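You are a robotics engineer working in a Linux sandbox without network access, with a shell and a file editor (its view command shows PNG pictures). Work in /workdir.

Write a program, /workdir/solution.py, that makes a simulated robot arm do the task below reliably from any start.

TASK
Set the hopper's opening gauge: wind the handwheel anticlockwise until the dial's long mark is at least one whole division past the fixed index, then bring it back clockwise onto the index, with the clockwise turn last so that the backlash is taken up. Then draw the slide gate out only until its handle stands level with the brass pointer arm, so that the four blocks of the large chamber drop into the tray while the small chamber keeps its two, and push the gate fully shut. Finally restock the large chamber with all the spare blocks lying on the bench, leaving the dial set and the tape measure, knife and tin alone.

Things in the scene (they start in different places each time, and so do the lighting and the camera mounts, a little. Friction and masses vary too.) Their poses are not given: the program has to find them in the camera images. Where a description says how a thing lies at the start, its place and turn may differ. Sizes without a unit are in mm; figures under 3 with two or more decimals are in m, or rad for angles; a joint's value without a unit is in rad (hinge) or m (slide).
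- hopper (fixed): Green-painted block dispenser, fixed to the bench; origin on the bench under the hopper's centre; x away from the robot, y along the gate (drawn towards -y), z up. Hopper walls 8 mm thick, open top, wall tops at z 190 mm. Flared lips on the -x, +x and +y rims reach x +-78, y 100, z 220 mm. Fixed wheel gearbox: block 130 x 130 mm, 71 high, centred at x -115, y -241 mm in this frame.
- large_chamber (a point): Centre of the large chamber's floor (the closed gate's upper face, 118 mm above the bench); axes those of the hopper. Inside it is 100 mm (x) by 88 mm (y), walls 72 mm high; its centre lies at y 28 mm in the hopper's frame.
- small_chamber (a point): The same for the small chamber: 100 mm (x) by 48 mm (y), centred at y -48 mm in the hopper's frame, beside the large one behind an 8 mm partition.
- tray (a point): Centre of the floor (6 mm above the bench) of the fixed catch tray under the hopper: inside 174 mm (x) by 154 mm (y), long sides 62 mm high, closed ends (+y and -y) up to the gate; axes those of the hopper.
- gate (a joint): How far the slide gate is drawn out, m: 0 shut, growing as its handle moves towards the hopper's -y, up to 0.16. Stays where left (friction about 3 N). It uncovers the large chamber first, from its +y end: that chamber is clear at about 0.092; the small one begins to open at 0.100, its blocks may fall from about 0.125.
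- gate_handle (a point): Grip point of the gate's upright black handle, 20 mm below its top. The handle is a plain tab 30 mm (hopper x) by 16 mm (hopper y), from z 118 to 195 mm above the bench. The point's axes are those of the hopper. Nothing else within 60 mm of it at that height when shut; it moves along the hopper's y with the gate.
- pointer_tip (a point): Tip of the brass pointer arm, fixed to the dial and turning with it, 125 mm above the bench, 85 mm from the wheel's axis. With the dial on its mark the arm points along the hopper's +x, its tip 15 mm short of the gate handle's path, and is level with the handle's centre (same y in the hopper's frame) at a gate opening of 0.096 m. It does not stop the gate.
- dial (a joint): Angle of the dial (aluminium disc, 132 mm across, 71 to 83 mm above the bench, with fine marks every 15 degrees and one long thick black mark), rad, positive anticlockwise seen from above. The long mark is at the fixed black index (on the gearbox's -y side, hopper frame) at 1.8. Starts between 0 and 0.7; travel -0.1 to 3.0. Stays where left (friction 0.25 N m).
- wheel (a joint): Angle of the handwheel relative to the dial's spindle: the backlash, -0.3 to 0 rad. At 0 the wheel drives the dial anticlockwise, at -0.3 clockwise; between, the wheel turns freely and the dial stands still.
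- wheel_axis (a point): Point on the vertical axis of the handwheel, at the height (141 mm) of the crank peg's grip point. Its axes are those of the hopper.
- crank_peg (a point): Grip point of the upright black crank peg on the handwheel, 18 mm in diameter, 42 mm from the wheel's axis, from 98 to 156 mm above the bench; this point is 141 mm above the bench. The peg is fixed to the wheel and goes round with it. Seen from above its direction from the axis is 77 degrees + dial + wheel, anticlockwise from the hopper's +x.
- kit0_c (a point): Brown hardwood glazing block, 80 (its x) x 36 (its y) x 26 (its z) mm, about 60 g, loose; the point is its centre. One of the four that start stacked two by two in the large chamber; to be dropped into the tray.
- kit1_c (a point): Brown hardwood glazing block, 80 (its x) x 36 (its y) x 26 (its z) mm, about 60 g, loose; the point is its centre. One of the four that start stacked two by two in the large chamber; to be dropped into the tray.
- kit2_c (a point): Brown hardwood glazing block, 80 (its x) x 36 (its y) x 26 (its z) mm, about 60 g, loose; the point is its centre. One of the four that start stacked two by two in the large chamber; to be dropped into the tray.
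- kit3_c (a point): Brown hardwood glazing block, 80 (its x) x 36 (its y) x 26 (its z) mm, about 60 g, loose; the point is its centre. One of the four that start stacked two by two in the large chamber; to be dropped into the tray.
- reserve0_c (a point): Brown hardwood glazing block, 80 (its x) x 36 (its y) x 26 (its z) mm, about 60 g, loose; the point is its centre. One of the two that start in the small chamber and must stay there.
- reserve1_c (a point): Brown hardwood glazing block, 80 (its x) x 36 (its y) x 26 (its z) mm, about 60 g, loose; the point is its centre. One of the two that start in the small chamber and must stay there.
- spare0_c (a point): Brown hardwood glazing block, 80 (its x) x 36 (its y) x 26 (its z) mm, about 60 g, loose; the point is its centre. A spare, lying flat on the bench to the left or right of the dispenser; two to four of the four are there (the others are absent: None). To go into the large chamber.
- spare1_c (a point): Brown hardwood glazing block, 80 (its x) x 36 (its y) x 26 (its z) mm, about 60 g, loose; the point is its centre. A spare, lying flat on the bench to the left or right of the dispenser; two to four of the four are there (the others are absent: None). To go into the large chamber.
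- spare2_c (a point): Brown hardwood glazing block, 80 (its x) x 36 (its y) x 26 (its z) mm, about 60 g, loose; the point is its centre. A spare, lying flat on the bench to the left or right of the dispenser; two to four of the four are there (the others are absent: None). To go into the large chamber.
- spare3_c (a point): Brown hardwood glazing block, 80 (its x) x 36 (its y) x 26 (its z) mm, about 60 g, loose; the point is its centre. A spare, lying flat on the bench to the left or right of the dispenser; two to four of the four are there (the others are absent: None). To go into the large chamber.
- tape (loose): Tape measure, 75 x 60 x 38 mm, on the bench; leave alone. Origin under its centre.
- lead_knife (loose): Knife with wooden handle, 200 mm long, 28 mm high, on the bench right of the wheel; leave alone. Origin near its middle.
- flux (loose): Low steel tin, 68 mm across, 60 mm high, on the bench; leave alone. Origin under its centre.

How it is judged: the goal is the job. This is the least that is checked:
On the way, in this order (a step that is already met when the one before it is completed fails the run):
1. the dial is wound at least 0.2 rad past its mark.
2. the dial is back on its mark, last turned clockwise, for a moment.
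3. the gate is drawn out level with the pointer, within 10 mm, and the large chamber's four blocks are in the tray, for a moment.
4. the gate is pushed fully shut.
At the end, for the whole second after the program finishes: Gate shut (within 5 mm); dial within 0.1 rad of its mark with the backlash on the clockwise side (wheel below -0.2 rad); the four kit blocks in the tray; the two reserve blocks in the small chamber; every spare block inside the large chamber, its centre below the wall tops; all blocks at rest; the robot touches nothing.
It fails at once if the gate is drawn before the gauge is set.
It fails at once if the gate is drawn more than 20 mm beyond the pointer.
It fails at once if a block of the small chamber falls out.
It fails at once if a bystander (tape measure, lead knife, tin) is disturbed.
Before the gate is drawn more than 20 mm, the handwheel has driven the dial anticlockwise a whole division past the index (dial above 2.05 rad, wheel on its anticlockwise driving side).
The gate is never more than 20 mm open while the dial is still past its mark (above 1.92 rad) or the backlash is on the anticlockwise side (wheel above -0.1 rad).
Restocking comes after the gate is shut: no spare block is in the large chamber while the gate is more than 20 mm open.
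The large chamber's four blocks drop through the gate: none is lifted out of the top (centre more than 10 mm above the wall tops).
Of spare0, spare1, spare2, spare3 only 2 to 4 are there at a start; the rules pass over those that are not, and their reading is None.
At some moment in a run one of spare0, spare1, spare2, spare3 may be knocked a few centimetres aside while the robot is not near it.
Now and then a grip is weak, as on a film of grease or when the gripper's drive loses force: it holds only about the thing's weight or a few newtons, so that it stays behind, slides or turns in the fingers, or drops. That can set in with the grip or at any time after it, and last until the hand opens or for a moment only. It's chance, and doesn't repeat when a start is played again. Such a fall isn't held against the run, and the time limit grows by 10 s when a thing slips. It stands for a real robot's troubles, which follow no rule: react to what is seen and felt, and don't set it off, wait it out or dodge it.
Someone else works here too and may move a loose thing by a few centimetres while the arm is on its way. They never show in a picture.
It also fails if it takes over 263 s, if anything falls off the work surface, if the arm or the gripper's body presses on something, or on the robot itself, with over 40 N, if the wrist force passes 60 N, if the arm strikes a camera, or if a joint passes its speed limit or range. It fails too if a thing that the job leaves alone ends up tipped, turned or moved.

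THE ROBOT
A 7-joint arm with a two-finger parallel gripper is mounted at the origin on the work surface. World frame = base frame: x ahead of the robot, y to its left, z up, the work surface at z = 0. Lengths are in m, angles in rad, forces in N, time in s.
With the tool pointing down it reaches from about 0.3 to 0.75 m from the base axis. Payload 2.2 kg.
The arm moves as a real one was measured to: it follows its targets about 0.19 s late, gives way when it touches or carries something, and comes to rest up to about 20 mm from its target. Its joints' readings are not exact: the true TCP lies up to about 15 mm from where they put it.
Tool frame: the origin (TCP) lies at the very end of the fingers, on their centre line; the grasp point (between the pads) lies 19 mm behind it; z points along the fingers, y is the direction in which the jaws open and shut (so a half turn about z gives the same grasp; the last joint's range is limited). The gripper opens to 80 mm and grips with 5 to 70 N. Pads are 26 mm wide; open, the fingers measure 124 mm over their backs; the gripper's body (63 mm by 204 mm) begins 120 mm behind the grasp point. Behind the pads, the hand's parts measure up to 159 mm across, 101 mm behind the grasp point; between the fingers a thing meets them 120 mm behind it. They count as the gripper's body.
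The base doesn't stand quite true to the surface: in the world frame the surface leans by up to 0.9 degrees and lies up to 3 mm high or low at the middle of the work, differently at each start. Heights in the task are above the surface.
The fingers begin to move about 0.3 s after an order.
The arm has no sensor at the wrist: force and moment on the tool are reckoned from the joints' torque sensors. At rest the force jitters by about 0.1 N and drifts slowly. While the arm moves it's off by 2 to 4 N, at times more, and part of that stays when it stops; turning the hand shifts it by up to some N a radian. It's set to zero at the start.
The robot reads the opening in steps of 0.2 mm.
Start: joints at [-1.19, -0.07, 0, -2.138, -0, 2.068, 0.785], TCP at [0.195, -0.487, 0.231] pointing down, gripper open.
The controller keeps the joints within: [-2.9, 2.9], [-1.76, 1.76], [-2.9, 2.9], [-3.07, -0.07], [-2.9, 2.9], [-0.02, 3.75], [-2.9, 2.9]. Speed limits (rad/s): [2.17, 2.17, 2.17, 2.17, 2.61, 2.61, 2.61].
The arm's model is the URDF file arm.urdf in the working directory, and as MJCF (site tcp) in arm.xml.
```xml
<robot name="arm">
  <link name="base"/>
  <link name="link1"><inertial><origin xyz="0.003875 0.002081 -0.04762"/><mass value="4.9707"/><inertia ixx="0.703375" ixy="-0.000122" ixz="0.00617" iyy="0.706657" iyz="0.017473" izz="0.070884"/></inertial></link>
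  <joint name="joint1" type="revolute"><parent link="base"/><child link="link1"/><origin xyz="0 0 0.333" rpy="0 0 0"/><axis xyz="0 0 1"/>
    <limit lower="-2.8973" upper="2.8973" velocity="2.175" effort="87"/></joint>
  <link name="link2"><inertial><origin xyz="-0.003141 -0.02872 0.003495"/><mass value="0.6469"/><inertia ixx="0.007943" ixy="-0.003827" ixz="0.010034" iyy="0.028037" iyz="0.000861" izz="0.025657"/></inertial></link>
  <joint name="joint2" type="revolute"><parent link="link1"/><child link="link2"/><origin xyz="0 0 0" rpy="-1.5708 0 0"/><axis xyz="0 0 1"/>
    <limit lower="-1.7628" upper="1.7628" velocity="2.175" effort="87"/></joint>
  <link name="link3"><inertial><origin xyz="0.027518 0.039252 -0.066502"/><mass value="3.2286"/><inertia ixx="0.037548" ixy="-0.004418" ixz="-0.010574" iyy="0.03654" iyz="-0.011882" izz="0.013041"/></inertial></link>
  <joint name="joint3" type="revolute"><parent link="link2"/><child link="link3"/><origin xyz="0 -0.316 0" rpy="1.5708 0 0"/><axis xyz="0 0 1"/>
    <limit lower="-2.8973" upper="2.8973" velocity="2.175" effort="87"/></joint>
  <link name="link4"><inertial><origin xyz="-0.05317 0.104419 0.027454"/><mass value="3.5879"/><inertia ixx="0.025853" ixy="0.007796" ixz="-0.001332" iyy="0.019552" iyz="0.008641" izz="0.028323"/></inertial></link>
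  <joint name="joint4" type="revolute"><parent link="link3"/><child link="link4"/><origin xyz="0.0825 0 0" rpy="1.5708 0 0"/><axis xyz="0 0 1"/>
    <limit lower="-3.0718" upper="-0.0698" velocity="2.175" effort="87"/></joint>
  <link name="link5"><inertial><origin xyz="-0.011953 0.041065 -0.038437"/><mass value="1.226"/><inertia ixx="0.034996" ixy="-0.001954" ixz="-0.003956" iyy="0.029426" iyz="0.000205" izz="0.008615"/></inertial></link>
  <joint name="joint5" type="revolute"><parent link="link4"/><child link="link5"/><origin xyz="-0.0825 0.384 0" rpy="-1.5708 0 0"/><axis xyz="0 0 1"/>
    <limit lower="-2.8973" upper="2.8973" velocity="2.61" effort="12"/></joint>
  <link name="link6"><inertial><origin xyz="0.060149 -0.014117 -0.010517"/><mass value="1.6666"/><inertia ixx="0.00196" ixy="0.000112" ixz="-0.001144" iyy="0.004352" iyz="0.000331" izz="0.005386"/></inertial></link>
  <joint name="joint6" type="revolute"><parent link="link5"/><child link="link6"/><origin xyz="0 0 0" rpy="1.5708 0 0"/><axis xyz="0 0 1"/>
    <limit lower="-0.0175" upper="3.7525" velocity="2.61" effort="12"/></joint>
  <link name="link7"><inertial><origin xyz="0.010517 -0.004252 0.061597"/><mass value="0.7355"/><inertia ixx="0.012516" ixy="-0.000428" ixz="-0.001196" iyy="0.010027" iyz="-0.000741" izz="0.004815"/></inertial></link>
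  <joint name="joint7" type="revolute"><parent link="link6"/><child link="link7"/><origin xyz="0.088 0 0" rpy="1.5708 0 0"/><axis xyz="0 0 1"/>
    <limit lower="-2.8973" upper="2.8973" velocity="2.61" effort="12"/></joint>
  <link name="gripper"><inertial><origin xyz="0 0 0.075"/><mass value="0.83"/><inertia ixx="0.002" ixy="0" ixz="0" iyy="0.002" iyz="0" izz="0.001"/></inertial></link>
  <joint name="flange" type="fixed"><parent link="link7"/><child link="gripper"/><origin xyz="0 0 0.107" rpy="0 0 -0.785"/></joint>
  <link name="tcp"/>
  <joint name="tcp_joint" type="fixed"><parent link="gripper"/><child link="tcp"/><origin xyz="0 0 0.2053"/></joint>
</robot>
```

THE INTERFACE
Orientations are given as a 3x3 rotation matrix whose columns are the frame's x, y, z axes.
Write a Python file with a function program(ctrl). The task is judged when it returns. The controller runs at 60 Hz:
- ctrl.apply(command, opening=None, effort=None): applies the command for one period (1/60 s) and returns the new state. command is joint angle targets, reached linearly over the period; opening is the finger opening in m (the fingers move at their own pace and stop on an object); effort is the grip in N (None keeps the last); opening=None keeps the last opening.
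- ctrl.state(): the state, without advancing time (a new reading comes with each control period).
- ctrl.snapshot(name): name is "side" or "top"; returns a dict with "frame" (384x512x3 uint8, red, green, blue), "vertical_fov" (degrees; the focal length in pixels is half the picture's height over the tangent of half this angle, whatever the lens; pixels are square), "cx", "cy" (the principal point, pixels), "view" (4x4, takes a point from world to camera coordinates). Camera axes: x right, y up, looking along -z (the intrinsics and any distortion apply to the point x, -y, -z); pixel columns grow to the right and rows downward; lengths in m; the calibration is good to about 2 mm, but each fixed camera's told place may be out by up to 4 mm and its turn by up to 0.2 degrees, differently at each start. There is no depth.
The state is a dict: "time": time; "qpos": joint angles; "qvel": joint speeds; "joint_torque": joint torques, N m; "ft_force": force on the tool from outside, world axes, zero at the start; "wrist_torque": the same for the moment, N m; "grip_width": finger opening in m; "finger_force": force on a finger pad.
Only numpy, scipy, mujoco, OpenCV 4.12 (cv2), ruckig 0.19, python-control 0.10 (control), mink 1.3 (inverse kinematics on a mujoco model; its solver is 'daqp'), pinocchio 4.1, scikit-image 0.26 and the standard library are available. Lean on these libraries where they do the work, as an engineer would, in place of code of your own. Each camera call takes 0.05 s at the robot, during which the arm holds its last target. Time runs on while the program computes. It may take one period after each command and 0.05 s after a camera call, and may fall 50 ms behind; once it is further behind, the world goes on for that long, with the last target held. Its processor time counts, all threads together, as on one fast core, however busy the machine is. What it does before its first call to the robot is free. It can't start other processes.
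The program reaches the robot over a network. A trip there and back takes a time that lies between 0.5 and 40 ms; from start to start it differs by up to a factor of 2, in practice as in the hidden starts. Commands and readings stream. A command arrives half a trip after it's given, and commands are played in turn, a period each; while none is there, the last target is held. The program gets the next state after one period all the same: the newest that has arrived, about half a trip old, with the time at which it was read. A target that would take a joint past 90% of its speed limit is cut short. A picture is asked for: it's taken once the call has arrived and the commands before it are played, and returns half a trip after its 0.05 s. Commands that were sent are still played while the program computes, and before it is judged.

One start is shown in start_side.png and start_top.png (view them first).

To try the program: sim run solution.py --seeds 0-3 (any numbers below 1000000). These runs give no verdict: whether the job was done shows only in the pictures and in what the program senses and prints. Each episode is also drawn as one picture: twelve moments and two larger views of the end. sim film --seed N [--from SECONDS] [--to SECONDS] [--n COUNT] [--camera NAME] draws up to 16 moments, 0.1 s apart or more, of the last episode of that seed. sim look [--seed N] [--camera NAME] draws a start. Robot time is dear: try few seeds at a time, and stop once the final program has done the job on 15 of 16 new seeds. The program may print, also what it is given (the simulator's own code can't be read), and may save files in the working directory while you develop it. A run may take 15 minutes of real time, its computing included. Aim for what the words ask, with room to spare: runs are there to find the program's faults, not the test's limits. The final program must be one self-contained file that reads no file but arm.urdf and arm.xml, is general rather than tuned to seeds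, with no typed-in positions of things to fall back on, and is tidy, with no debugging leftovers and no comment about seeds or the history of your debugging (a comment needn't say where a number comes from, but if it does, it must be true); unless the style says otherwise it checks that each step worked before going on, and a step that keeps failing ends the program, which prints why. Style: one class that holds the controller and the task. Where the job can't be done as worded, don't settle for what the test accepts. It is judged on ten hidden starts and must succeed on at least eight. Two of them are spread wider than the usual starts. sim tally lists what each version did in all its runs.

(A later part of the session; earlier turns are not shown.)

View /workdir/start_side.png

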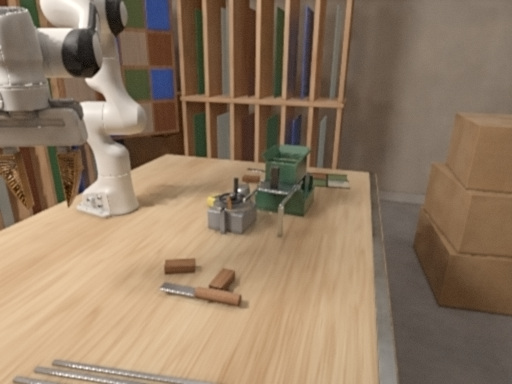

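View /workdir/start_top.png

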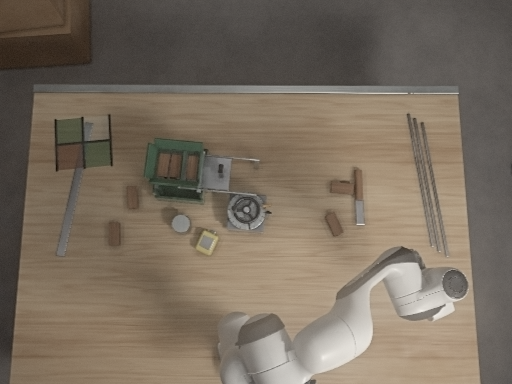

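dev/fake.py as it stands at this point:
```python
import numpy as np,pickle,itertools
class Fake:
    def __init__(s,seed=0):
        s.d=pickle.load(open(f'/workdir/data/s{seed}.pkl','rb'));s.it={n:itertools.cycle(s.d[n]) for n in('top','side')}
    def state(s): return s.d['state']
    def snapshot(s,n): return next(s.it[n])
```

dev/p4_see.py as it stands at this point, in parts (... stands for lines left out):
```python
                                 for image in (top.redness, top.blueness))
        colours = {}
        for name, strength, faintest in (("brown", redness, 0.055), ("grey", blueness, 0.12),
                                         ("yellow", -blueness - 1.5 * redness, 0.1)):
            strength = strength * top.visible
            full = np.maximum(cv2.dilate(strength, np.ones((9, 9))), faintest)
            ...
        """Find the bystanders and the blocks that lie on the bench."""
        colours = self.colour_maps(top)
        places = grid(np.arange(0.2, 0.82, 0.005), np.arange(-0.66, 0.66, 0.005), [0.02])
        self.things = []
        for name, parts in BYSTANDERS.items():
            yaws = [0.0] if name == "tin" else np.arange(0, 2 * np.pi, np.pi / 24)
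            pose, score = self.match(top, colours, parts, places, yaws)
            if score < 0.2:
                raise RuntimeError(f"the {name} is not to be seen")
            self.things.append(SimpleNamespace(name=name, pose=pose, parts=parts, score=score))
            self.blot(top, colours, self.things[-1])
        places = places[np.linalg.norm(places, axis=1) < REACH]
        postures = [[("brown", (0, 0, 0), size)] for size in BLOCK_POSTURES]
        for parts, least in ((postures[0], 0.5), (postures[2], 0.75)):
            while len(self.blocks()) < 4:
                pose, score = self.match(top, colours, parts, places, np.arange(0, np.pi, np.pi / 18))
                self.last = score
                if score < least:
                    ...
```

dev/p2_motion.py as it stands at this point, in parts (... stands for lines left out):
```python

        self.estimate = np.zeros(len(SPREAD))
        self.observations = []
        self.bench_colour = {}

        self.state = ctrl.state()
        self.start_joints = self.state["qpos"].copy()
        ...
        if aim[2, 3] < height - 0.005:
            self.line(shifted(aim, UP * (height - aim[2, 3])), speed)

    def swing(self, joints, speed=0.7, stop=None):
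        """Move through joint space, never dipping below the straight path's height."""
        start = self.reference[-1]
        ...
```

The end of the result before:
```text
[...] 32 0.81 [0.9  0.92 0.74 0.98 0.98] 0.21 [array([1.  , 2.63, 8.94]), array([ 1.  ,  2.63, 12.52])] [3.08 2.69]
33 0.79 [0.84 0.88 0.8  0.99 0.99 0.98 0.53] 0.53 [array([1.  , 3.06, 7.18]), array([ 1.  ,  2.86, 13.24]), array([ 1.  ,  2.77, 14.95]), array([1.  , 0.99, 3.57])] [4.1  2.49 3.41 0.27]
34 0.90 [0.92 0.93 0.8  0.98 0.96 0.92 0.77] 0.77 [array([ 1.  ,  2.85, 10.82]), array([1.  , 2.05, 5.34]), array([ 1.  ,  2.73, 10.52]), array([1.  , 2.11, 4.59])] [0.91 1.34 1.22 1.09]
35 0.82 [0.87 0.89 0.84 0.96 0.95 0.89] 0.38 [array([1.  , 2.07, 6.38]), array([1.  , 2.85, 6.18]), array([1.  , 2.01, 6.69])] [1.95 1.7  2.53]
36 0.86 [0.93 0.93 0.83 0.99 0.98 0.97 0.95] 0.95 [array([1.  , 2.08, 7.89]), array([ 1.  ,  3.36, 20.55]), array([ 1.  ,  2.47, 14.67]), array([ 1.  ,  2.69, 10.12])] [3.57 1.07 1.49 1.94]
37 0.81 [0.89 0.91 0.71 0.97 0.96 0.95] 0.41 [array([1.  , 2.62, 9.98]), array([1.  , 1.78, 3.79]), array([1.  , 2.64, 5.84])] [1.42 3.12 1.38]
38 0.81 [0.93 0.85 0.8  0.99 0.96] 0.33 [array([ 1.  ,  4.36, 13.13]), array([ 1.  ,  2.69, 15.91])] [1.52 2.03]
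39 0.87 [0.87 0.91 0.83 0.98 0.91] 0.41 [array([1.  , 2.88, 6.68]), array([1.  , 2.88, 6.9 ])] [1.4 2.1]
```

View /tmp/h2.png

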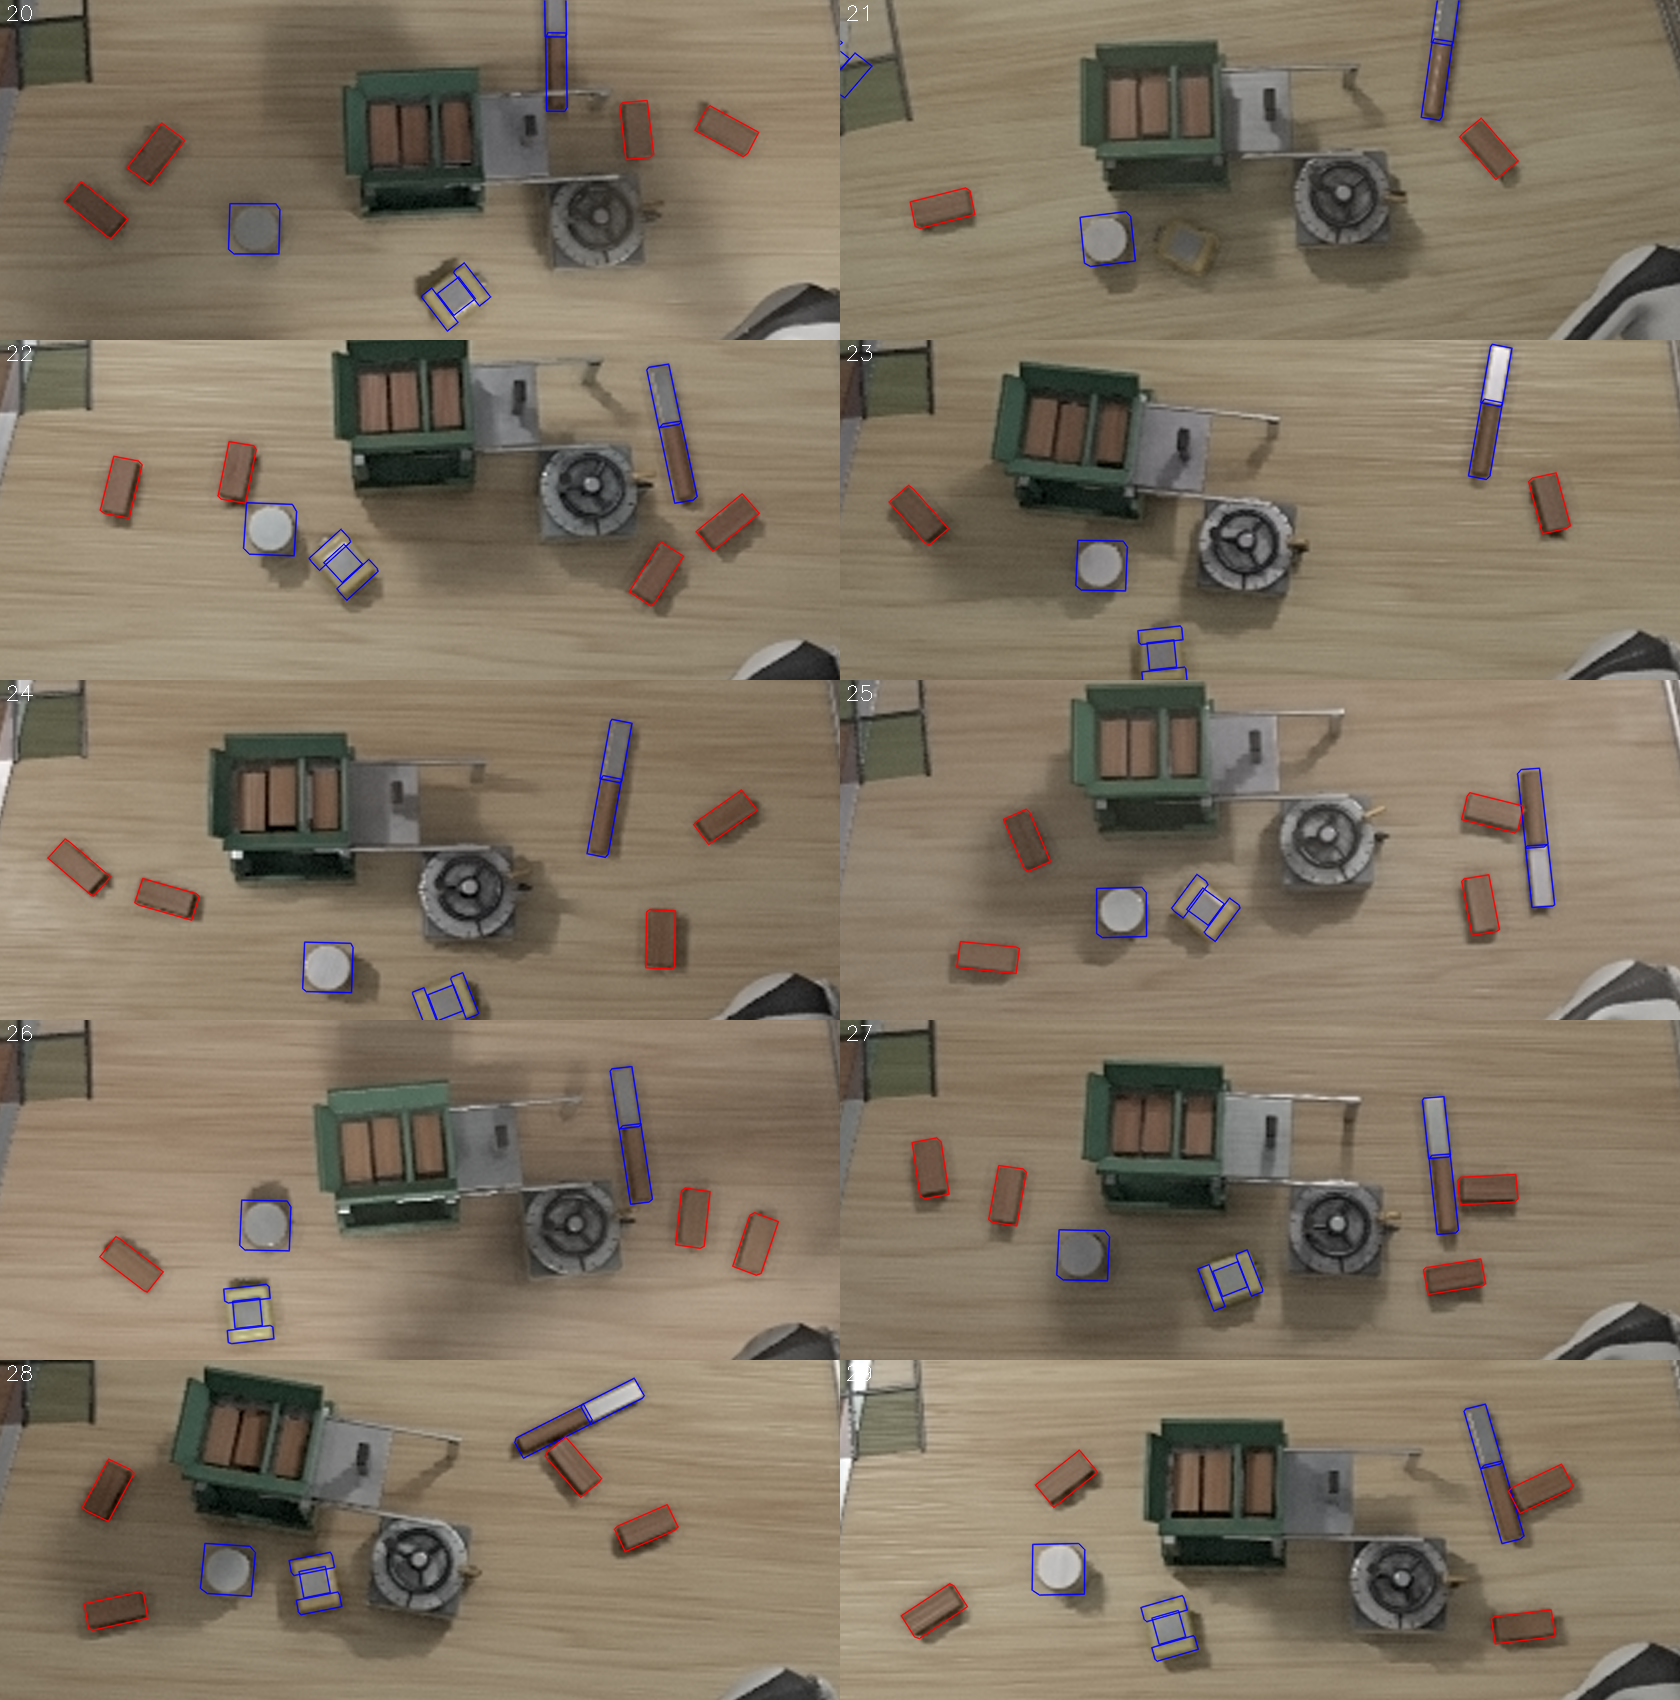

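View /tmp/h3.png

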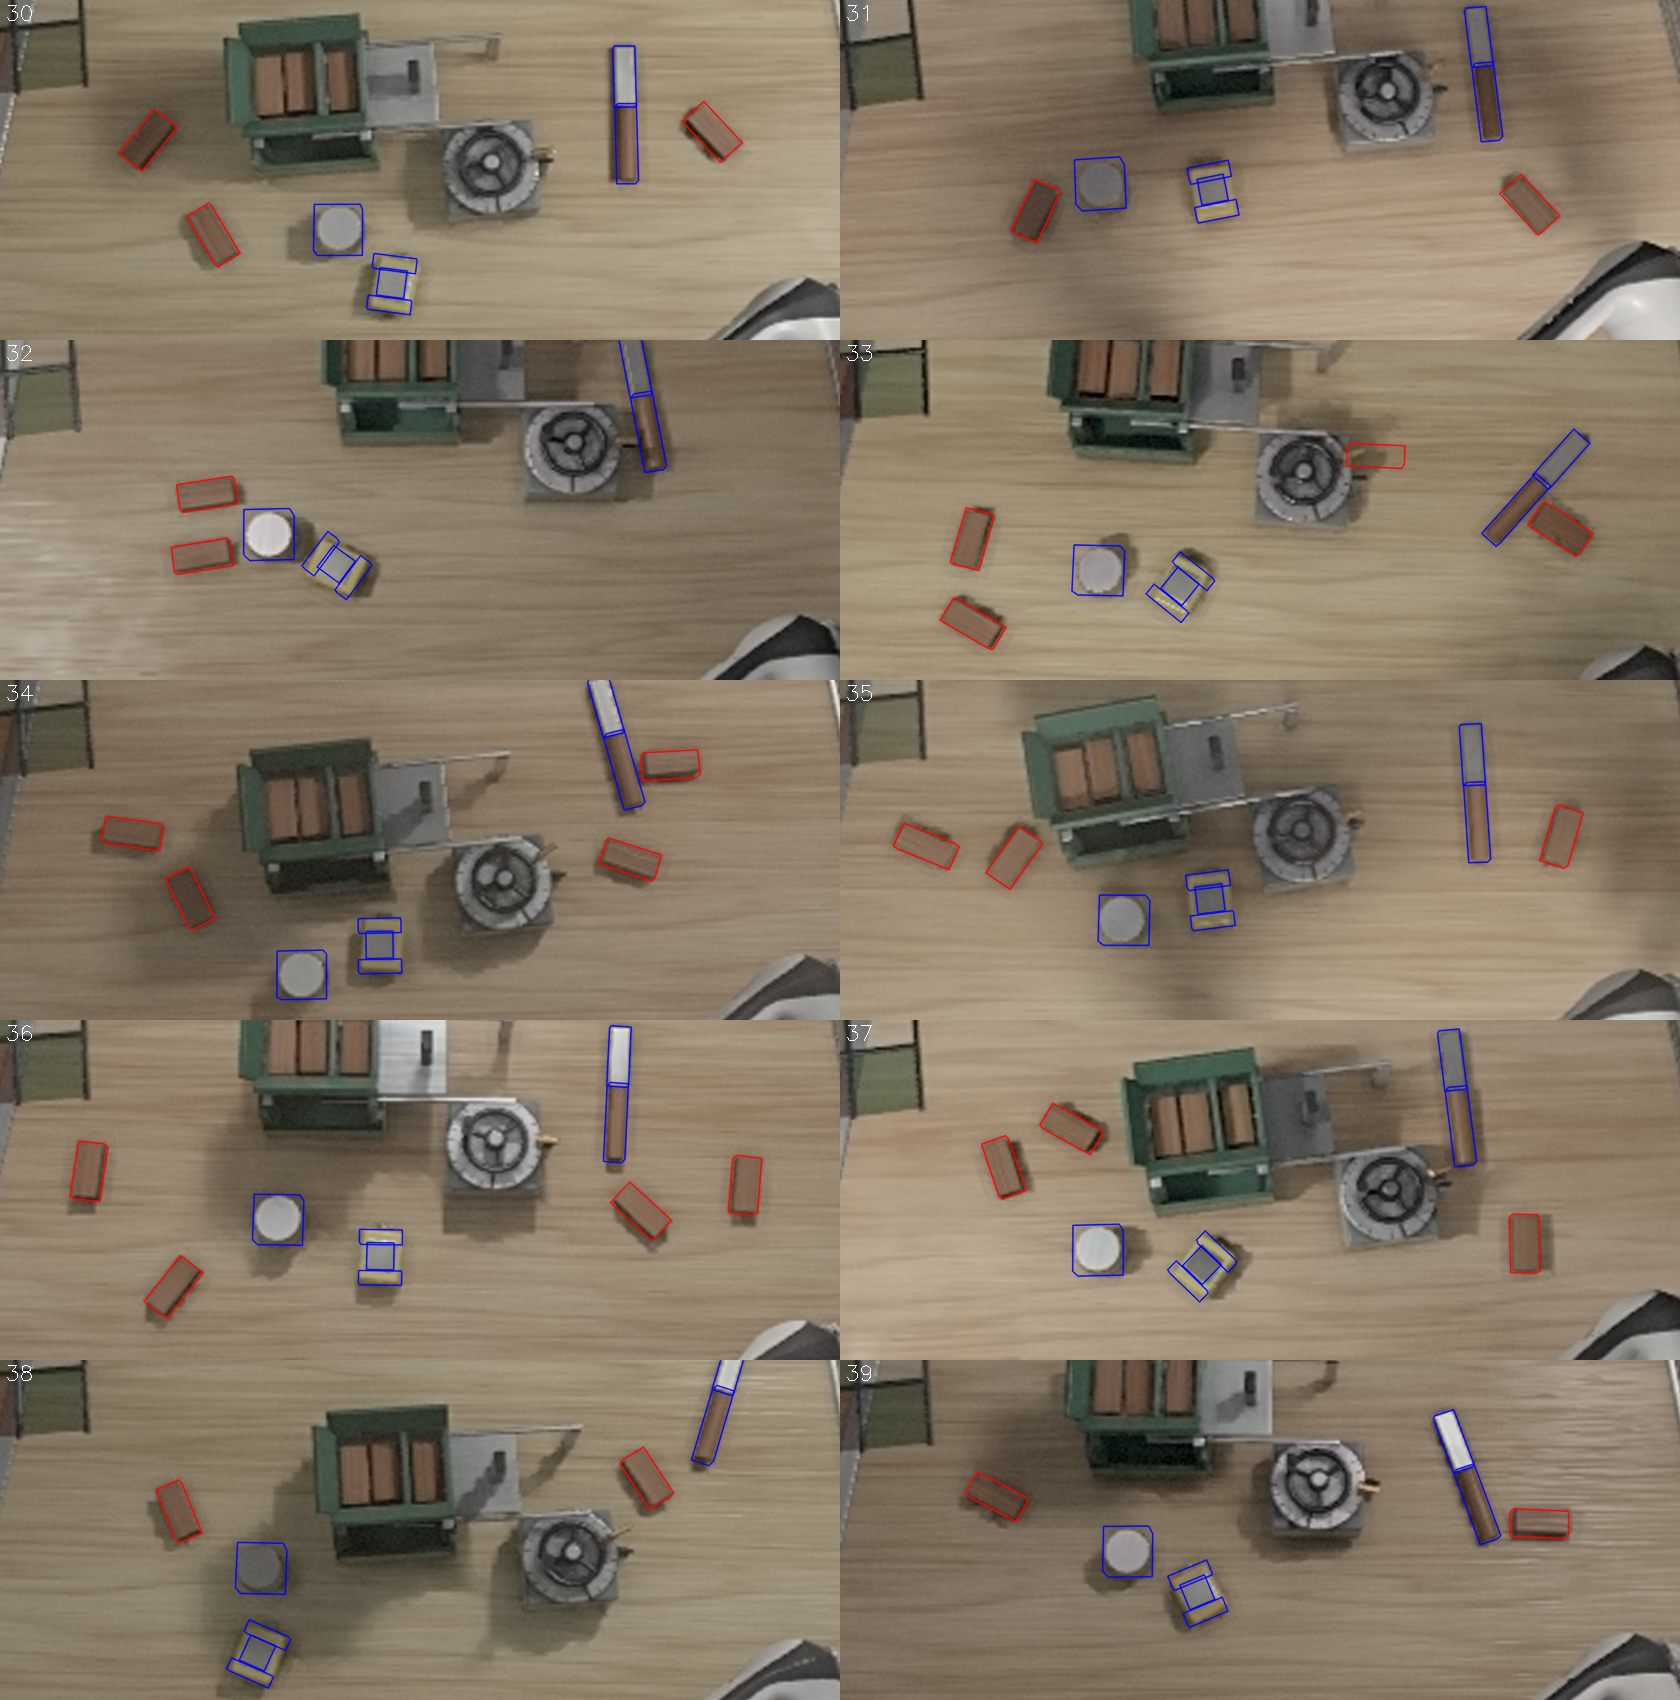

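```bash
cd /workdir; python - <<'E'
s=open('dev/p4_see.py').read()
s=s.replace('("yellow", -blueness - 1.5 * redness, 0.1)','("yellow", -blueness - 0.7 * redness, 0.07)').replace("(postures[0], 0.5)","(postures[0], 0.64)")
s=s.replace('''        self.things = []
        for name, parts in BYSTANDERS.items():
            yaws = [0.0] if name == "tin" else np.arange(0, 2 * np.pi, np.pi / 24)
            pose, score = self.match(top, colours, parts, places, yaws)
''','''        reachable = places[np.linalg.norm(places, axis=1) < REACH]
        before = {thing.name: thing.pose[:2] for thing in self.things}
        self.things = []
        for name, parts in BYSTANDERS.items():
            yaws = np.arange(0, {"knife": 2 * np.pi, "tape": np.pi, "tin": 0.1}[name], np.pi / 24)
            near = places if name == "knife" else reachable
            if name in before:
                near = near[np.linalg.norm(near[:, :2] - before[name], axis=1) < 0.1]
            pose, score = self.match(top, colours, parts, near, yaws)
''').replace("        places = places[np.linalg.norm(places, axis=1) < REACH]\n        postures","        postures").replace("colours, parts, places, np.arange(0, np.pi, np.pi / 18))","colours, parts, reachable, np.arange(0, np.pi, np.pi / 18))")
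open('dev/p4_see.py','w').write(s)
s=open('dev/p2_motion.py').read()
s=s.replace("        self.bench_colour = {}\n","        self.things = []\n        self.top = self.side = None\n")
s=s.replace('''    def swing(self, joints,''','''    def travel(self, pose, stop=None):
        joints = self.solve(pose)
        if joints is None:
            raise RuntimeError(f"{pose[:3, 3].round(3)} is out of reach")
        return self.swing(joints, stop=stop)

    def swing(self, joints,''')
open('dev/p2_motion.py','w').write(s)
E
cat > dev/p5_task.py <<'E'

    # ------------------------------------------------------------------ the task

    def run(self):
        self.calibrate()
        self.set_gauge()
        self.dispense()
        self.restock()
        self.say("done")

    def look(self, side):
        """Put the arm out of the way on the given side of the bench and take fresh pictures."""
        self.rise()
        posture = PARK_POSTURE * [side, 1, 1, 1, 1, 1, 1]
        posture[6] = np.clip(self.reference[-1][6], -0.8, 2.4)
        self.swing(posture, speed=0.9)
        self.top, self.side = self.shoot("top"), self.shoot("side")

    def easy_yaw(self, position, yaw):
        """Of the two yaws that give the same grasp, the one nearer the middle of the wrist's range."""
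        middle = np.arctan2(position[1], position[0]) + WRIST_MIDDLE
        return middle + wrap(yaw - middle, np.pi)

    def calibrate(self):
        """Find the dispenser, and tie the arm's readings, the cameras and the bench together."""
        top, side = self.shoot("top", 4), self.shoot("side")
        self.find_hopper(top)
        for _ in range(2):
            self.observations.clear()
            self.sight_dispenser(top)
            self.refit()
        self.survey(top)
        self.spares = len(self.blocks())
        self.say(f"hopper at {self.estimate[HOPPER].round(3)}, {self.spares} spares")
        self.opening = 0.05
        self.touch_bench((0.25, -0.50), side)
        sighted = self.show_fingers(SHOW_POSTURES[:2], top)
        self.touch_bench((0.58, -0.46), side)
        sighted += self.show_fingers(SHOW_POSTURES[2:], top)
        self.touch_bench((0.25, 0.44), None)
        if sighted < 4:
            raise RuntimeError("the fingers are not to be seen from above")
        self.look(LEFT)

    def show_fingers(self, postures, empty):
        """Hold the fingers out to the top camera; returns how often it saw them."""
        sighted = 0
        for posture in postures:
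            self.swing(posture)
            self.settle(0.003, 0.4)
            sighted += self.sight_fingers(self.shoot("top"), empty)
        self.refit()
        return sighted

    def touch_bench(self, wanted, empty_side):
        """Feel for the bench at the clear spot nearest to `wanted`."""
        spots = np.r_[wanted, 0.0] + grid(*[np.arange(-0.16, 0.161, 0.02)] * 2, [0.0])
        spots = spots[np.abs(np.linalg.norm(spots, axis=1) - 0.58) < 0.16]
        yaw = self.easy_yaw(wanted, 0.3)
        room = clearance(spots[:, None] + carry(hand([0, 0, 0], yaw), hand_points(self.opening)), self.obstacles())
        spot = spots[np.argmax(5 * np.minimum(room, 0.06) - np.linalg.norm(spots[:, :2] - wanted, axis=1))]
        self.travel(hand(spot + UP * 0.24, yaw))
        self.line(hand(spot + UP * 0.03, yaw), 0.35)
        self.settle(0.0015, 0.3)
        if empty_side is not None:
            self.sight_fingers(self.shoot("side"), empty_side)
        if self.feel(hand(spot - UP * 0.03, yaw), 0.03):
            raise RuntimeError("the fingers do not meet the bench")
        self.note_touch()
        self.rise()
        self.refit()

    # ------------------------------------------------------------------ gauge

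    def set_gauge(self):
        """Wind the dial past its mark and bring it back clockwise, until the pictures agree."""
        past_mark, on_mark = DIAL_MARK + 2 * DIVISION, DIAL_MARK - BACKLASH
        wound, reached, bias = False, None, 0.0
        for attempt in range(5):
            dial = self.read_dial(self.top)
            turn = self.read_wheel(self.top, self.side, dial)
            self.say(f"dial {dial:.3f}, wheel {turn - dial:.2f}")
            if wound and abs(dial - DIAL_MARK) < 0.035 and turn - dial < -0.21:
                self.dial = dial
                return
            if attempt == 4:
                break
            if reached is not None:
                bias = np.clip(reached - (dial - BACKLASH), -0.12, 0.12)
            wound = wound and dial > DIAL_MARK + 0.035
            stops = [on_mark + bias] if wound else [past_mark, on_mark + bias]
            turns = self.crank(np.clip(turn, dial - BACKLASH, dial), stops)
            wound = wound or (len(turns) > 0 and turns[0] > DIAL_MARK + 1.5 * DIVISION)
            reached = turns[-1] if len(turns) == len(stops) else None
            self.look(LEFT)
        raise RuntimeError("the gauge cannot be set")

    def crank(self, turn, stops):
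        """Take the peg at `turn` and wind it to each of `stops`; returns the turns the hand reached."""
        axis, hopper_yaw = carry(self.hopper(), WHEEL_AXIS), self.estimate[HOPPER][2]
        height = PEG_TOP - 0.024
        # The hand turns with the wheel, its jaws along the peg's path as nearly as the wrist allows.
        middle = np.arctan2(axis[1], axis[0]) + WRIST_MIDDLE
        low, high = min(turn, *stops), max(turn, *stops)
        centred, slack = middle - (low + high) / 2, WRIST_RANGE - 0.1 - (high - low) / 2
        offset = centred + np.clip(wrap(hopper_yaw + PEG_PHASE - centred, np.pi), -slack, slack)

        def at(turn):
            return hand(self.peg(turn, height), turn + offset)

        def hand_turn():
            x, y, _ = carry(np.linalg.inv(self.hopper()), self.tool()[:3, 3]) - WHEEL_AXIS
            return 1.0 + wrap(np.arctan2(y, x) - PEG_PHASE - 1.0)

        def holding():
            return abs(self.state["grip_width"] - 2 * PEG_RADIUS) < 0.005

        def radial(position):
            return (position - axis) * [1, 1, 0] / PEG_ARM

        turns = []
        if self.take(at(turn), PEG_TOP, 0.044, 35.0, lambda: holding()):
            unloaded = self.integral.copy()
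            self.give_way = lambda position: [radial(position), UP]
            for stop in stops:
                start = hand_turn() if not turns else turn
                last = stop - np.sign(stop - start) * min(0.15, abs(stop - start) / 2)
                if not (self.follow([at(t) for t in np.linspace(start, last, 12)[1:]], 0.04, lambda: not holding())
                        and self.follow([at(t) for t in np.linspace(last, stop, 3)[1:]], 0.01, lambda: not holding())):
                    break
                for _ in range(120):
                    if (stop - hand_turn()) * np.sign(stop - start) < 0.008:
                        break
                    self.hold(DT)
                turn = stop
                turns.append(hand_turn())
            self.relax(unloaded)
        self.say(f"crank turned to {np.round(turns, 3)}")
        self.let_go(0.044)
        return turns

    def take(self, grasp, top, opening, effort, holding):
        """Come down over an upright grip whose top is at `top` and close on it. True if it is held."""
        self.opening = opening
        self.travel(shifted(grasp, UP * (TRAVEL_HEIGHT - 0.03 - grasp[2, 3])))
        self.line(shifted(grasp, UP * (top + 0.012 - grasp[2, 3])), 0.25)
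        self.settle(0.0015, 0.5)
        if not self.feel(grasp, 0.05, lag=0.004):
            return False
        self.give_way = lambda _: np.eye(3)
        self.fingers(0.0, effort)
        self.relax(self.integral)
        return holding()

    def let_go(self, opening):
        """Open the fingers without pushing on what they hold."""
        self.give_way = lambda _: np.eye(3)
        self.hold(0.2)
        self.fingers(opening, self.effort)
        self.relax(self.integral)
        self.give_way = None
        self.line(shifted(self.aim(), UP * 0.04), 0.15)

    # ------------------------------------------------------------------ gate

    def dispense(self):
        """Draw the gate level with the pointer and shut it, until the large chamber is empty."""
        level = GATE_DRAW - POINTER_ARM * np.sin(self.dial - DIAL_MARK)
        drawn, emptied = False, False
        for attempt in range(5):
            gate = self.read_gate(self.top)
            left = self.brown_share(self.top, (-0.03, 0.04), (LARGE_Y - 0.035, LARGE_Y + 0.035), 0.145)
            self.say(f"gate {1000 * gate:.1f} mm open, large chamber {left:.0%} covered")
            emptied = drawn and (left < 0.1 or gate > 0.02)
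            if emptied and gate < 0.003:
                self.check_reserve()
                return
            if attempt == 4:
                break
            drawn = self.work_gate(gate, None if emptied else level, shake=drawn) or emptied
            self.survey(self.top) if not self.things else None
            self.look(self.next_side())
        raise RuntimeError("the large chamber cannot be emptied and shut")

    def work_gate(self, gate, level, shake):
        """Take the handle at opening `gate`, draw it to `level` if given, and shut it. True if drawn."""
        hopper = self.hopper()
        across, along = hopper[:3, 0], hopper[:3, 1]
        place = carry(hopper, [0.0, HANDLE_Y - gate, HANDLE_TOP - 0.032])
        grasp = hand(place, self.easy_yaw(place, self.estimate[HOPPER][2]))

        def holding():
            return abs(self.state["grip_width"] - HANDLE_SIZE[1]) < 0.005

        drawn = False
        if self.take(grasp, HANDLE_TOP, 0.04, 35.0, holding):
            unloaded, shut = self.integral.copy(), shifted(self.aim(), along * gate)
            self.give_way = lambda _: [across, UP]

            def opening():
                return (shut[:3, 3] - self.tool()[:3, 3]) @ along

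            if level is not None:
                for goal in [level - 0.008, level] + [level - 0.02, level + 0.002] * (2 * shake):
                    self.line(shifted(shut, -along * goal), 0.05, lambda: not holding())
                    if not holding():
                        break
                self.hold(1.2)
                self.say(f"gate drawn {1000 * opening():.1f} mm, pointer at {1000 * level:.1f} mm")
                drawn = holding() and abs(opening() - level) < 0.005
            if holding() and opening() > 0.012:
                self.feel(shifted(shut, -along * 0.008), 0.05, lag=0.012, force=20.0)
            if holding() and opening() < 0.02:
                self.feel(shifted(shut, along * 0.012), 0.015, lag=0.006, force=14.0)
            self.say(f"gate pushed back to {1000 * opening():.1f} mm")
            self.relax(unloaded)
        self.let_go(0.04)
        return drawn

    def check_reserve(self):
        if self.brown_share(self.top, (-0.03, 0.03), (SMALL_Y - 0.015, SMALL_Y + 0.015), 0.17) < 0.3:
            raise RuntimeError("the small chamber has lost its blocks")

    # ------------------------------------------------------------------ restocking

    def next_side(self):
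        """The side of the bench on which the next spare is likely to be taken."""
        return LEFT if any(block.pose[1] > 0 for block in self.blocks()) else RIGHT

    def restock(self):
        """Put the spares into the large chamber one by one, looking afresh before each."""
        placed = 0
        for _ in range(12):
            self.survey(self.top)
            self.say(f"{len(self.blocks())} spares on the bench, {placed} placed")
            if not self.blocks():
                return
            plans = [(self.plan_grasp(block.pose, block, self.obstacles(block)), block) for block in self.blocks()]
            side = np.sign(self.reference[-1][0])
            plan, block = max(plans, key=lambda p: -1 if p[0] is None else p[0].merit + 0.01 * side * np.sign(p[1].pose[1]))
            if plan is None:
                self.drag(block)
            elif self.pick(block, plan) and self.place(block, plan, placed):
                placed += 1
                self.things.remove(block)
            self.look(self.next_side())
        raise RuntimeError("the spares cannot all be placed")

    def plan_grasp(self, pose, block, obstacles, pitches=(0.0, -0.3, 0.3, -0.55, 0.55)):
        """The best grasp of a block lying at `pose` that keeps the hand clear; None if there is none."""
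        _, width, height = block.parts[0][2]
        yaw = self.easy_yaw(pose, pose[2])
        frame = planar([*pose[:2], yaw])
        options = grid([0.0, -0.008, 0.008, -0.016, 0.016], pitches, [0.018, 0.013])
        grasps = np.array([frame @ hand([shift, 0.0, height - depth + 0.006 * abs(np.sin(pitch))], 0.0, pitch)
                           for shift, pitch, depth in options])
        cost = 0.25 * np.abs(options[:, 0]) + 0.008 * np.abs(options[:, 1]) + 0.3 * (0.018 - options[:, 2])
        plans = []
        for gap in (0.014, 0.009, 0.005):
            points = hand_points(width + 2 * gap)
            room = clearance(points @ grasps[:, :3, :3].transpose(0, 2, 1) + grasps[:, None, :3, 3], obstacles)
            merit = np.minimum(room, 0.012) + 0.4 * gap - cost
            plans += [SimpleNamespace(grasp=grasps[i], opening=width + 2 * gap, merit=merit[i], room=room[i], frame=frame, option=options[i])
                      for i in np.flatnonzero(room > ROOM)]
        plans.sort(key=lambda plan: -plan.merit)
        return next((plan for plan in plans[:12] if self.solve(plan.grasp) is not None), None)

    def above(self, pose, height=TRAVEL_HEIGHT):
        """A pose straight above `pose`, leaning outwards if the arm cannot reach it otherwise."""
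        pose = shifted(pose, UP * (height - pose[2, 3]))
        sideways = np.cross(pose[:3, 3], UP) / np.linalg.norm(pose[:2, 3])
        for lean in (0.0, 0.1, 0.2, 0.3, 0.45):
            leaning = pose.copy()
            leaning[:3, :3] = Rotation.from_rotvec(lean * sideways).as_matrix() @ pose[:3, :3]
            joints = self.solve(leaning)
            if joints is not None and joints[3] < -0.7:
                break
        return leaning

    def gripping(self, width):
        return abs(self.state["grip_width"] - width) < 0.004

    def pick(self, block, plan):
        """Grasp a block and lift it. True if it is in the hand."""
        _, width, height = block.parts[0][2]
        self.say(f"taking the block at {block.pose.round(3)} {plan.option} open {plan.opening:.3f} room {plan.room:.4f} {block.parts[0][2]}")
        self.opening = plan.opening
        self.travel(self.above(plan.grasp))
        self.line(shifted(plan.grasp, UP * (height + 0.016 - plan.grasp[2, 3])), 0.3)
        self.settle()
        if not self.feel(plan.grasp, 0.035):
            self.say("the fingers came down on something")
            return False
        self.settle(patience=0.4)
        self.fingers(0.0, 30.0)
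        if not self.gripping(width):
            self.say(f"missed it: fingers {1000 * self.state['grip_width']:.0f} mm apart")
            self.fingers(min(plan.opening, self.state["grip_width"] + 0.008))
            return False
        # Ease it away from whatever it lies against while lifting.
        corners = carry(plan.frame, grid(np.linspace(-0.5, 0.5, 9), [-0.5, 0.0, 0.5], [0.0]) * block.parts[0][2])
        steps = circle(0.005, 0.0, np.arange(0, 2 * np.pi, np.pi / 6))
        outline_and_hand = np.vstack([corners, carry(plan.grasp, hand_points(width))])
        away = steps[clearance(outline_and_hand + steps[:, None], self.obstacles(block)).argmax()]
        self.line(shifted(self.aim(), away + UP * 0.008), 0.05)
        if not self.line(self.above(self.aim()), 0.3, lambda: not self.gripping(width)):
            self.say("the block slipped out")
            return False
        return True

    def place(self, block, plan, placed):
        """Drop the held block into its half of the large chamber. True if it went in."""
        _, width, height = block.parts[0][2]
        held = np.linalg.solve(plan.frame, plan.grasp)
        middle = carry(self.hopper(), [0.0, LARGE_Y, 0.0])
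        yaw = self.easy_yaw(middle, self.estimate[HOPPER][2])
        along = self.hopper()[:3, 1] * (-1 if placed % 2 else 1)
        centred = planar([*middle[:2], yaw]) @ held
        tip = 0.013 * abs(centred[2, 0])

        def at(offset, z):
            return shifted(centred, along * offset + UP * (z + tip - centred[2, 3]))

        def lost():
            return not self.gripping(width)

        if not (self.travel(self.above(centred), lost) and self.line(at(0.008, 0.222), 0.15, lost)):
            self.say("the block slipped out")
            return False
        self.settle(0.0015, 0.4)
        self.inspect(block, plan, held)
        if not self.feel(at(0.012, WALL_TOP - 0.001), 0.05, lag=0.004):
            self.say("the block met the hopper")
        self.give_way = None
        self.feel(at(CHAMBER_WIDTH / 2 - width / 2 - 0.0035, WALL_TOP - 0.001), 0.03)
        self.hold(0.2)
        self.fingers(width + 0.007)
        return True

    def inspect(self, block, plan, held):
        self.shoot("side")

    def drag(self, block):
        """Press on a hemmed-in block with the shut fingers and slide it to where it can be grasped."""
        size = block.parts[0][2]
        obstacles = self.obstacles(block)
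        corners = carry(planar(block.pose), grid(np.linspace(-0.5, 0.5, 9), [-0.5, 0.0, 0.5], [0.0]) * size)
        press = np.r_[block.pose[:2], size[2]]
        hands = [hand(press, self.easy_yaw(press, block.pose[2] + turn), pitch)
                 for pitch in (0.0, -0.25, 0.25) for turn in np.arange(0, np.pi, np.pi / 6)]
        points = np.array([carry(pose, hand_points(0.0)) for pose in hands])
        now = clearance(corners, obstacles)
        options = []
        for direction in circle(1.0, 0.0, np.arange(0, 2 * np.pi, np.pi / 8)):
            hand_room = clearance(points, obstacles)
            for distance in np.arange(0.01, 0.101, 0.01):
                shift = direction * distance
                hand_room = np.minimum(hand_room, clearance(points + shift, obstacles))
                room = clearance(corners + shift, obstacles)
                if room < min(now + 0.4 * distance, 0.012) or hand_room.max() < ROOM:
                    break
                plan = distance > 0.015 and self.plan_grasp(block.pose + shift, block, obstacles, (0.0,))
                if plan and plan.merit > 0.014:
                    choice = np.argmax(np.minimum(hand_room, 0.015) - 1e-4 * np.arange(len(hands)))
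                    options.append((distance - room, shift + 0.008 * direction, hands[choice]))
                    break
        if not options:
            raise RuntimeError(f"the block at {block.pose[:2].round(3)} is hemmed in")
        _, shift, pose = min(options, key=lambda option: option[0])
        self.say(f"sliding the block at {block.pose.round(3)} by {shift[:2].round(3)}")
        self.opening = 0.0
        self.travel(self.above(pose))
        self.line(shifted(pose, UP * 0.018), 0.3)
        self.settle()
        unloaded = self.integral.copy()
        if self.feel(shifted(pose, UP * -0.012), 0.03):
            self.say("the block is no longer there")
            return
        self.give_way = lambda _: UP
        self.line(shifted(self.aim(), UP * -0.014), 0.05)
        self.line(shifted(self.aim(), shift), 0.04)
        self.hold(0.3)
        self.give_way = None
        self.relax(unloaded)


def program(ctrl):
    job = HopperJob(ctrl)
    try:
        job.run()
    except RuntimeError as reason:
        job.say(f"stopped: {reason}")
E
cat > dev/dbg_tail.py <<'E'


def program(ctrl):
    import pickle, traceback, time
    log=[];shots=[]
    class Spy:
        def state(s): return ctrl.state()
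        def apply(s,*a): return ctrl.apply(*a)
        def snapshot(s,n):
            r=ctrl.snapshot(n);shots.append((job.state['time'],n,job.state['qpos'],job.state['grip_width'],job.estimate.copy(),r));return r
    job=HopperJob(Spy());t0=job.tick
    def tick(q):
        t0(q);s=job.state;log.append(np.r_[s['time'],s['qpos'],job.lag,job.force,s['grip_width'],s['finger_force']])
    job.tick=tick
    try: job.run()
    except RuntimeError as r: job.say(f"stopped: {r}")
    except Exception: print(traceback.format_exc())
    np.set_printoptions(precision=1,suppress=True,linewidth=200)
    print('est',job.estimate*1000);print('res',np.hstack([o(job.estimate) for o in job.observations]))
    pickle.dump((np.array(log),shots[-100:],job.estimate),open('data/run.pkl','wb'))
E
cat > dev/go.sh <<'E'
#!/bin/bash
# run the instrumented build on each seed given
cd /workdir; cat dev/p[1-5]_*.py > solution.py; cp solution.py dev/core.py
for s in "$@"; do ( cat solution.py; sed "s#data/run.pkl#data/run$s.pkl#" dev/dbg_tail.py ) > dev/dbg$s.py; ( sim run dev/dbg$s.py --seeds $s > /tmp/out$s.txt 2>&1; rm dev/dbg$s.py ) ; cat /tmp/out$s.txt; done
E
chmod +x dev/go.sh; cat dev/p[1-5]_*.py > dev/core.py; cat > dev/plans.py <<'E'
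import sys,time,pickle;sys.path.insert(0,'dev')
from core import *;from fake import Fake
np.set_printoptions(precision=3,suppress=True,linewidth=200)
class Stop(Exception):pass
def stop(*a,**k): raise Stop
for sd in range(40):
    F=Fake(sd);j=HopperJob(F);top=j.shoot('top',2);j.find_hopper(top);j.sight_dispenser(top);j.refit();j.survey(top);t=time.time();j.survey(top)
    print(sd,j.estimate[HOPPER],'%.2f'%(time.time()-t),np.array([v.score for v in j.things]).round(2),'dial %.2f'%j.read_dial(top));j.travel=stop
    for b in j.blocks():
        t=time.time();p=j.plan_grasp(b.pose,b,j.obstacles(b))
        if p is None:
            try:j.drag(b)
            except Stop: print('      ',round(time.time()-t,2))
            except RuntimeError as e: print('   !!!',e)
        elif p.merit<.017: print('   ',b.pose,p.option,round(p.opening,3),'room %.4f'%p.room,round(time.time()-t,2))
E
python dev/plans.py
```

```text
0 [ 0.629  0.214 -0.109] 0.21 [0.95 0.88 0.76 0.97 0.93] dial 0.26
    [ 0.59  -0.372  0.102] [0.    0.    0.018] 0.046 room 0.0076 0.01
1 [0.625 0.267 0.195] 0.31 [0.89 0.89 0.71 0.98 0.99 0.98 0.98] dial 0.31
    [ 0.516 -0.278  1.881] [-0.016 -0.3    0.013] 0.046 room 0.0046 0.02
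2 [ 0.658  0.105 -0.093] 0.22 [0.9  0.87 0.76 0.98 0.98] dial 0.13
3 [0.51  0.067 0.067] 0.27 [0.93 0.89 0.67 0.96 0.94 0.94] dial 0.13
4 [ 0.541  0.049 -0.092] 0.26 [0.86 0.9  0.71 0.98 0.97 0.95 0.91] dial 0.30
5 [ 0.616  0.202 -0.029] 0.17 [0.89 0.9  0.77 0.97 0.97] dial 0.47
6 [0.644 0.199 0.005] 0.29 [0.91 0.89 0.75 0.97 0.96 0.94 0.88] dial 0.32
    [ 0.554 -0.358  2.719] [0.    0.    0.018] 0.046 room 0.0120 0.01
7 [ 0.575  0.199 -0.052] 0.20 [0.9  0.89 0.71 0.98 0.96] dial 0.41
[  0.0 s] sliding the block at [0.522 0.348 0.134] by [0.    0.088]
       0.55
8 [0.574 0.258 0.137] 0.24 [0.93 0.91 0.78 0.96 0.89] dial 0.10
    [0.539 0.464 2.921] [0.    0.3   0.018] 0.064 room 0.0145 0.01
9 [0.565 0.205 0.134] 0.25 [0.93 0.87 0.61 0.97 0.97 0.97] dial 0.13
    [ 0.583 -0.311  2.919] [0.    0.    0.018] 0.054 room 0.0111 0.01
[  0.0 s] sliding the block at [0.594 0.405 0.328] by [0.    0.038]
       0.52
10 [ 0.613  0.048 -0.068] 0.29 [0.91 0.86 0.74 0.97 0.97 0.96] dial 0.33
11 [ 0.514  0.011 -0.096] 0.22 [0.94 0.87 0.76 0.98 0.98] dial 0.01
12 [ 0.599  0.233 -0.057] 0.25 [0.91 0.89 0.76 1.   0.97 0.97] dial 0.04
13 [ 0.698  0.144 -0.031] 0.30 [0.85 0.9  0.78 0.98 0.96 0.94 0.87] dial 0.29
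14 [0.56  0.01  0.163] 0.29 [0.95 0.92 0.76 0.99 0.98 0.98 0.95] dial 0.24
15 [ 0.619  0.098 -0.108] 0.28 [0.96 0.92 0.78 0.98 0.97 0.96 0.79] dial 0.51
16 [ 0.597  0.152 -0.002] 0.25 [0.85 0.87 0.77 0.99 0.97 0.97] dial 0.13
    [ 0.491 -0.302  1.492] [-0.008  0.     0.018] 0.064 room 0.0146 0.01
17 [0.664 0.147 0.002] 0.30 [0.88 0.9  0.74 0.98 0.98 0.97 0.96] dial 0.17
    [0.601 0.316 1.389] [0.    0.    0.018] 0.064 room 0.0106 0.01
18 [ 0.569  0.19  -0.086] 0.22 [0.95 0.89 0.72 0.97 0.9 ] dial 0.44
    [ 0.611 -0.3    0.028] [0.    0.    0.018] 0.046 room 0.0120 0.01
19 [ 0.566  0.139 -0.095] 0.18 [0.93 0.87 0.67 0.99 0.97] dial 0.03
20 [0.518 0.002 0.064] 0.27 [0.96 0.86 0.74 0.98 0.98 0.97 0.95] dial 0.36
21 [ 0.577  0.122 -0.098] 0.20 [0.93 0.89 0.64 0.98 0.97] dial 0.09
22 [0.618 0.019 0.09 ] 0.29 [0.88 0.92 0.63 0.98 0.97 0.96 0.96] dial 0.36
    [ 0.496 -0.438  2.282] [0.    0.    0.018] 0.054 room 0.0120 0.01
    [ 0.419 -0.337  2.598] [ 0.    -0.3    0.018] 0.064 room 0.0113 0.02
23 [ 0.574  0.25  -0.086] 0.19 [0.89 0.92 0.66 0.97 0.96] dial 0.28
24 [0.536 0.178 0.044] 0.26 [0.91 0.91 0.79 0.98 0.97 0.97 0.94] dial 0.47
25 [ 0.618  0.146 -0.002] 0.28 [0.89 0.92 0.77 0.96 0.96 0.95 0.94] dial 0.63
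    [0.521 0.34  0.397] [0.    0.    0.018] 0.064 room 0.0078 0.01
26 [0.527 0.04  0.116] 0.22 [0.91 0.9  0.74 0.99 0.98 0.97] dial 0.35
27 [ 0.555  0.132 -0.018] 0.30 [0.89 0.88 0.77 0.99 0.98 0.97 0.95] dial 0.39
28 [ 0.581  0.225 -0.106] 0.30 [0.93 0.9  0.62 0.98 0.95 0.95 0.86] dial 0.13
29 [ 0.534  0.049 -0.029] 0.27 [0.9  0.89 0.73 0.98 0.94 0.94 0.88] dial 0.22
30 [0.585 0.152 0.083] 0.24 [0.97 0.87 0.73 0.99 0.98 0.94] dial 0.30
31 [0.685 0.061 0.044] 0.18 [0.89 0.87 0.77 0.99 0.96] dial 0.60
32 [ 0.688  0.025 -0.012] 0.19 [0.94 0.92 0.74 0.98 0.98] dial 0.21
33 [ 0.661  0.178 -0.029] 0.24 [0.84 0.88 0.76 0.99 0.99 0.98] dial 0.58
34 [0.533 0.135 0.091] 0.30 [0.9  0.91 0.78 0.98 0.96 0.92 0.77] dial 0.69
    [0.434 0.333 0.46 ] [0.    0.3   0.018] 0.064 room 0.0128 0.01
35 [0.577 0.2   0.192] 0.26 [0.87 0.89 0.84 0.96 0.95 0.89] dial 0.32
    [0.486 0.352 2.558] [0.008 0.    0.018] 0.064 room 0.0127 0.01
36 [0.67  0.14  0.007] 0.27 [0.89 0.93 0.77 0.99 0.98 0.97 0.95] dial 0.18
37 [0.565 0.078 0.116] 0.24 [0.89 0.9  0.69 0.97 0.96 0.95] dial 0.43
38 [0.547 0.043 0.09 ] 0.20 [0.91 0.85 0.76 0.99 0.96] dial 0.56
39 [ 0.672  0.156 -0.021] 0.19 [0.9  0.92 0.74 0.98 0.91] dial -0.00
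```

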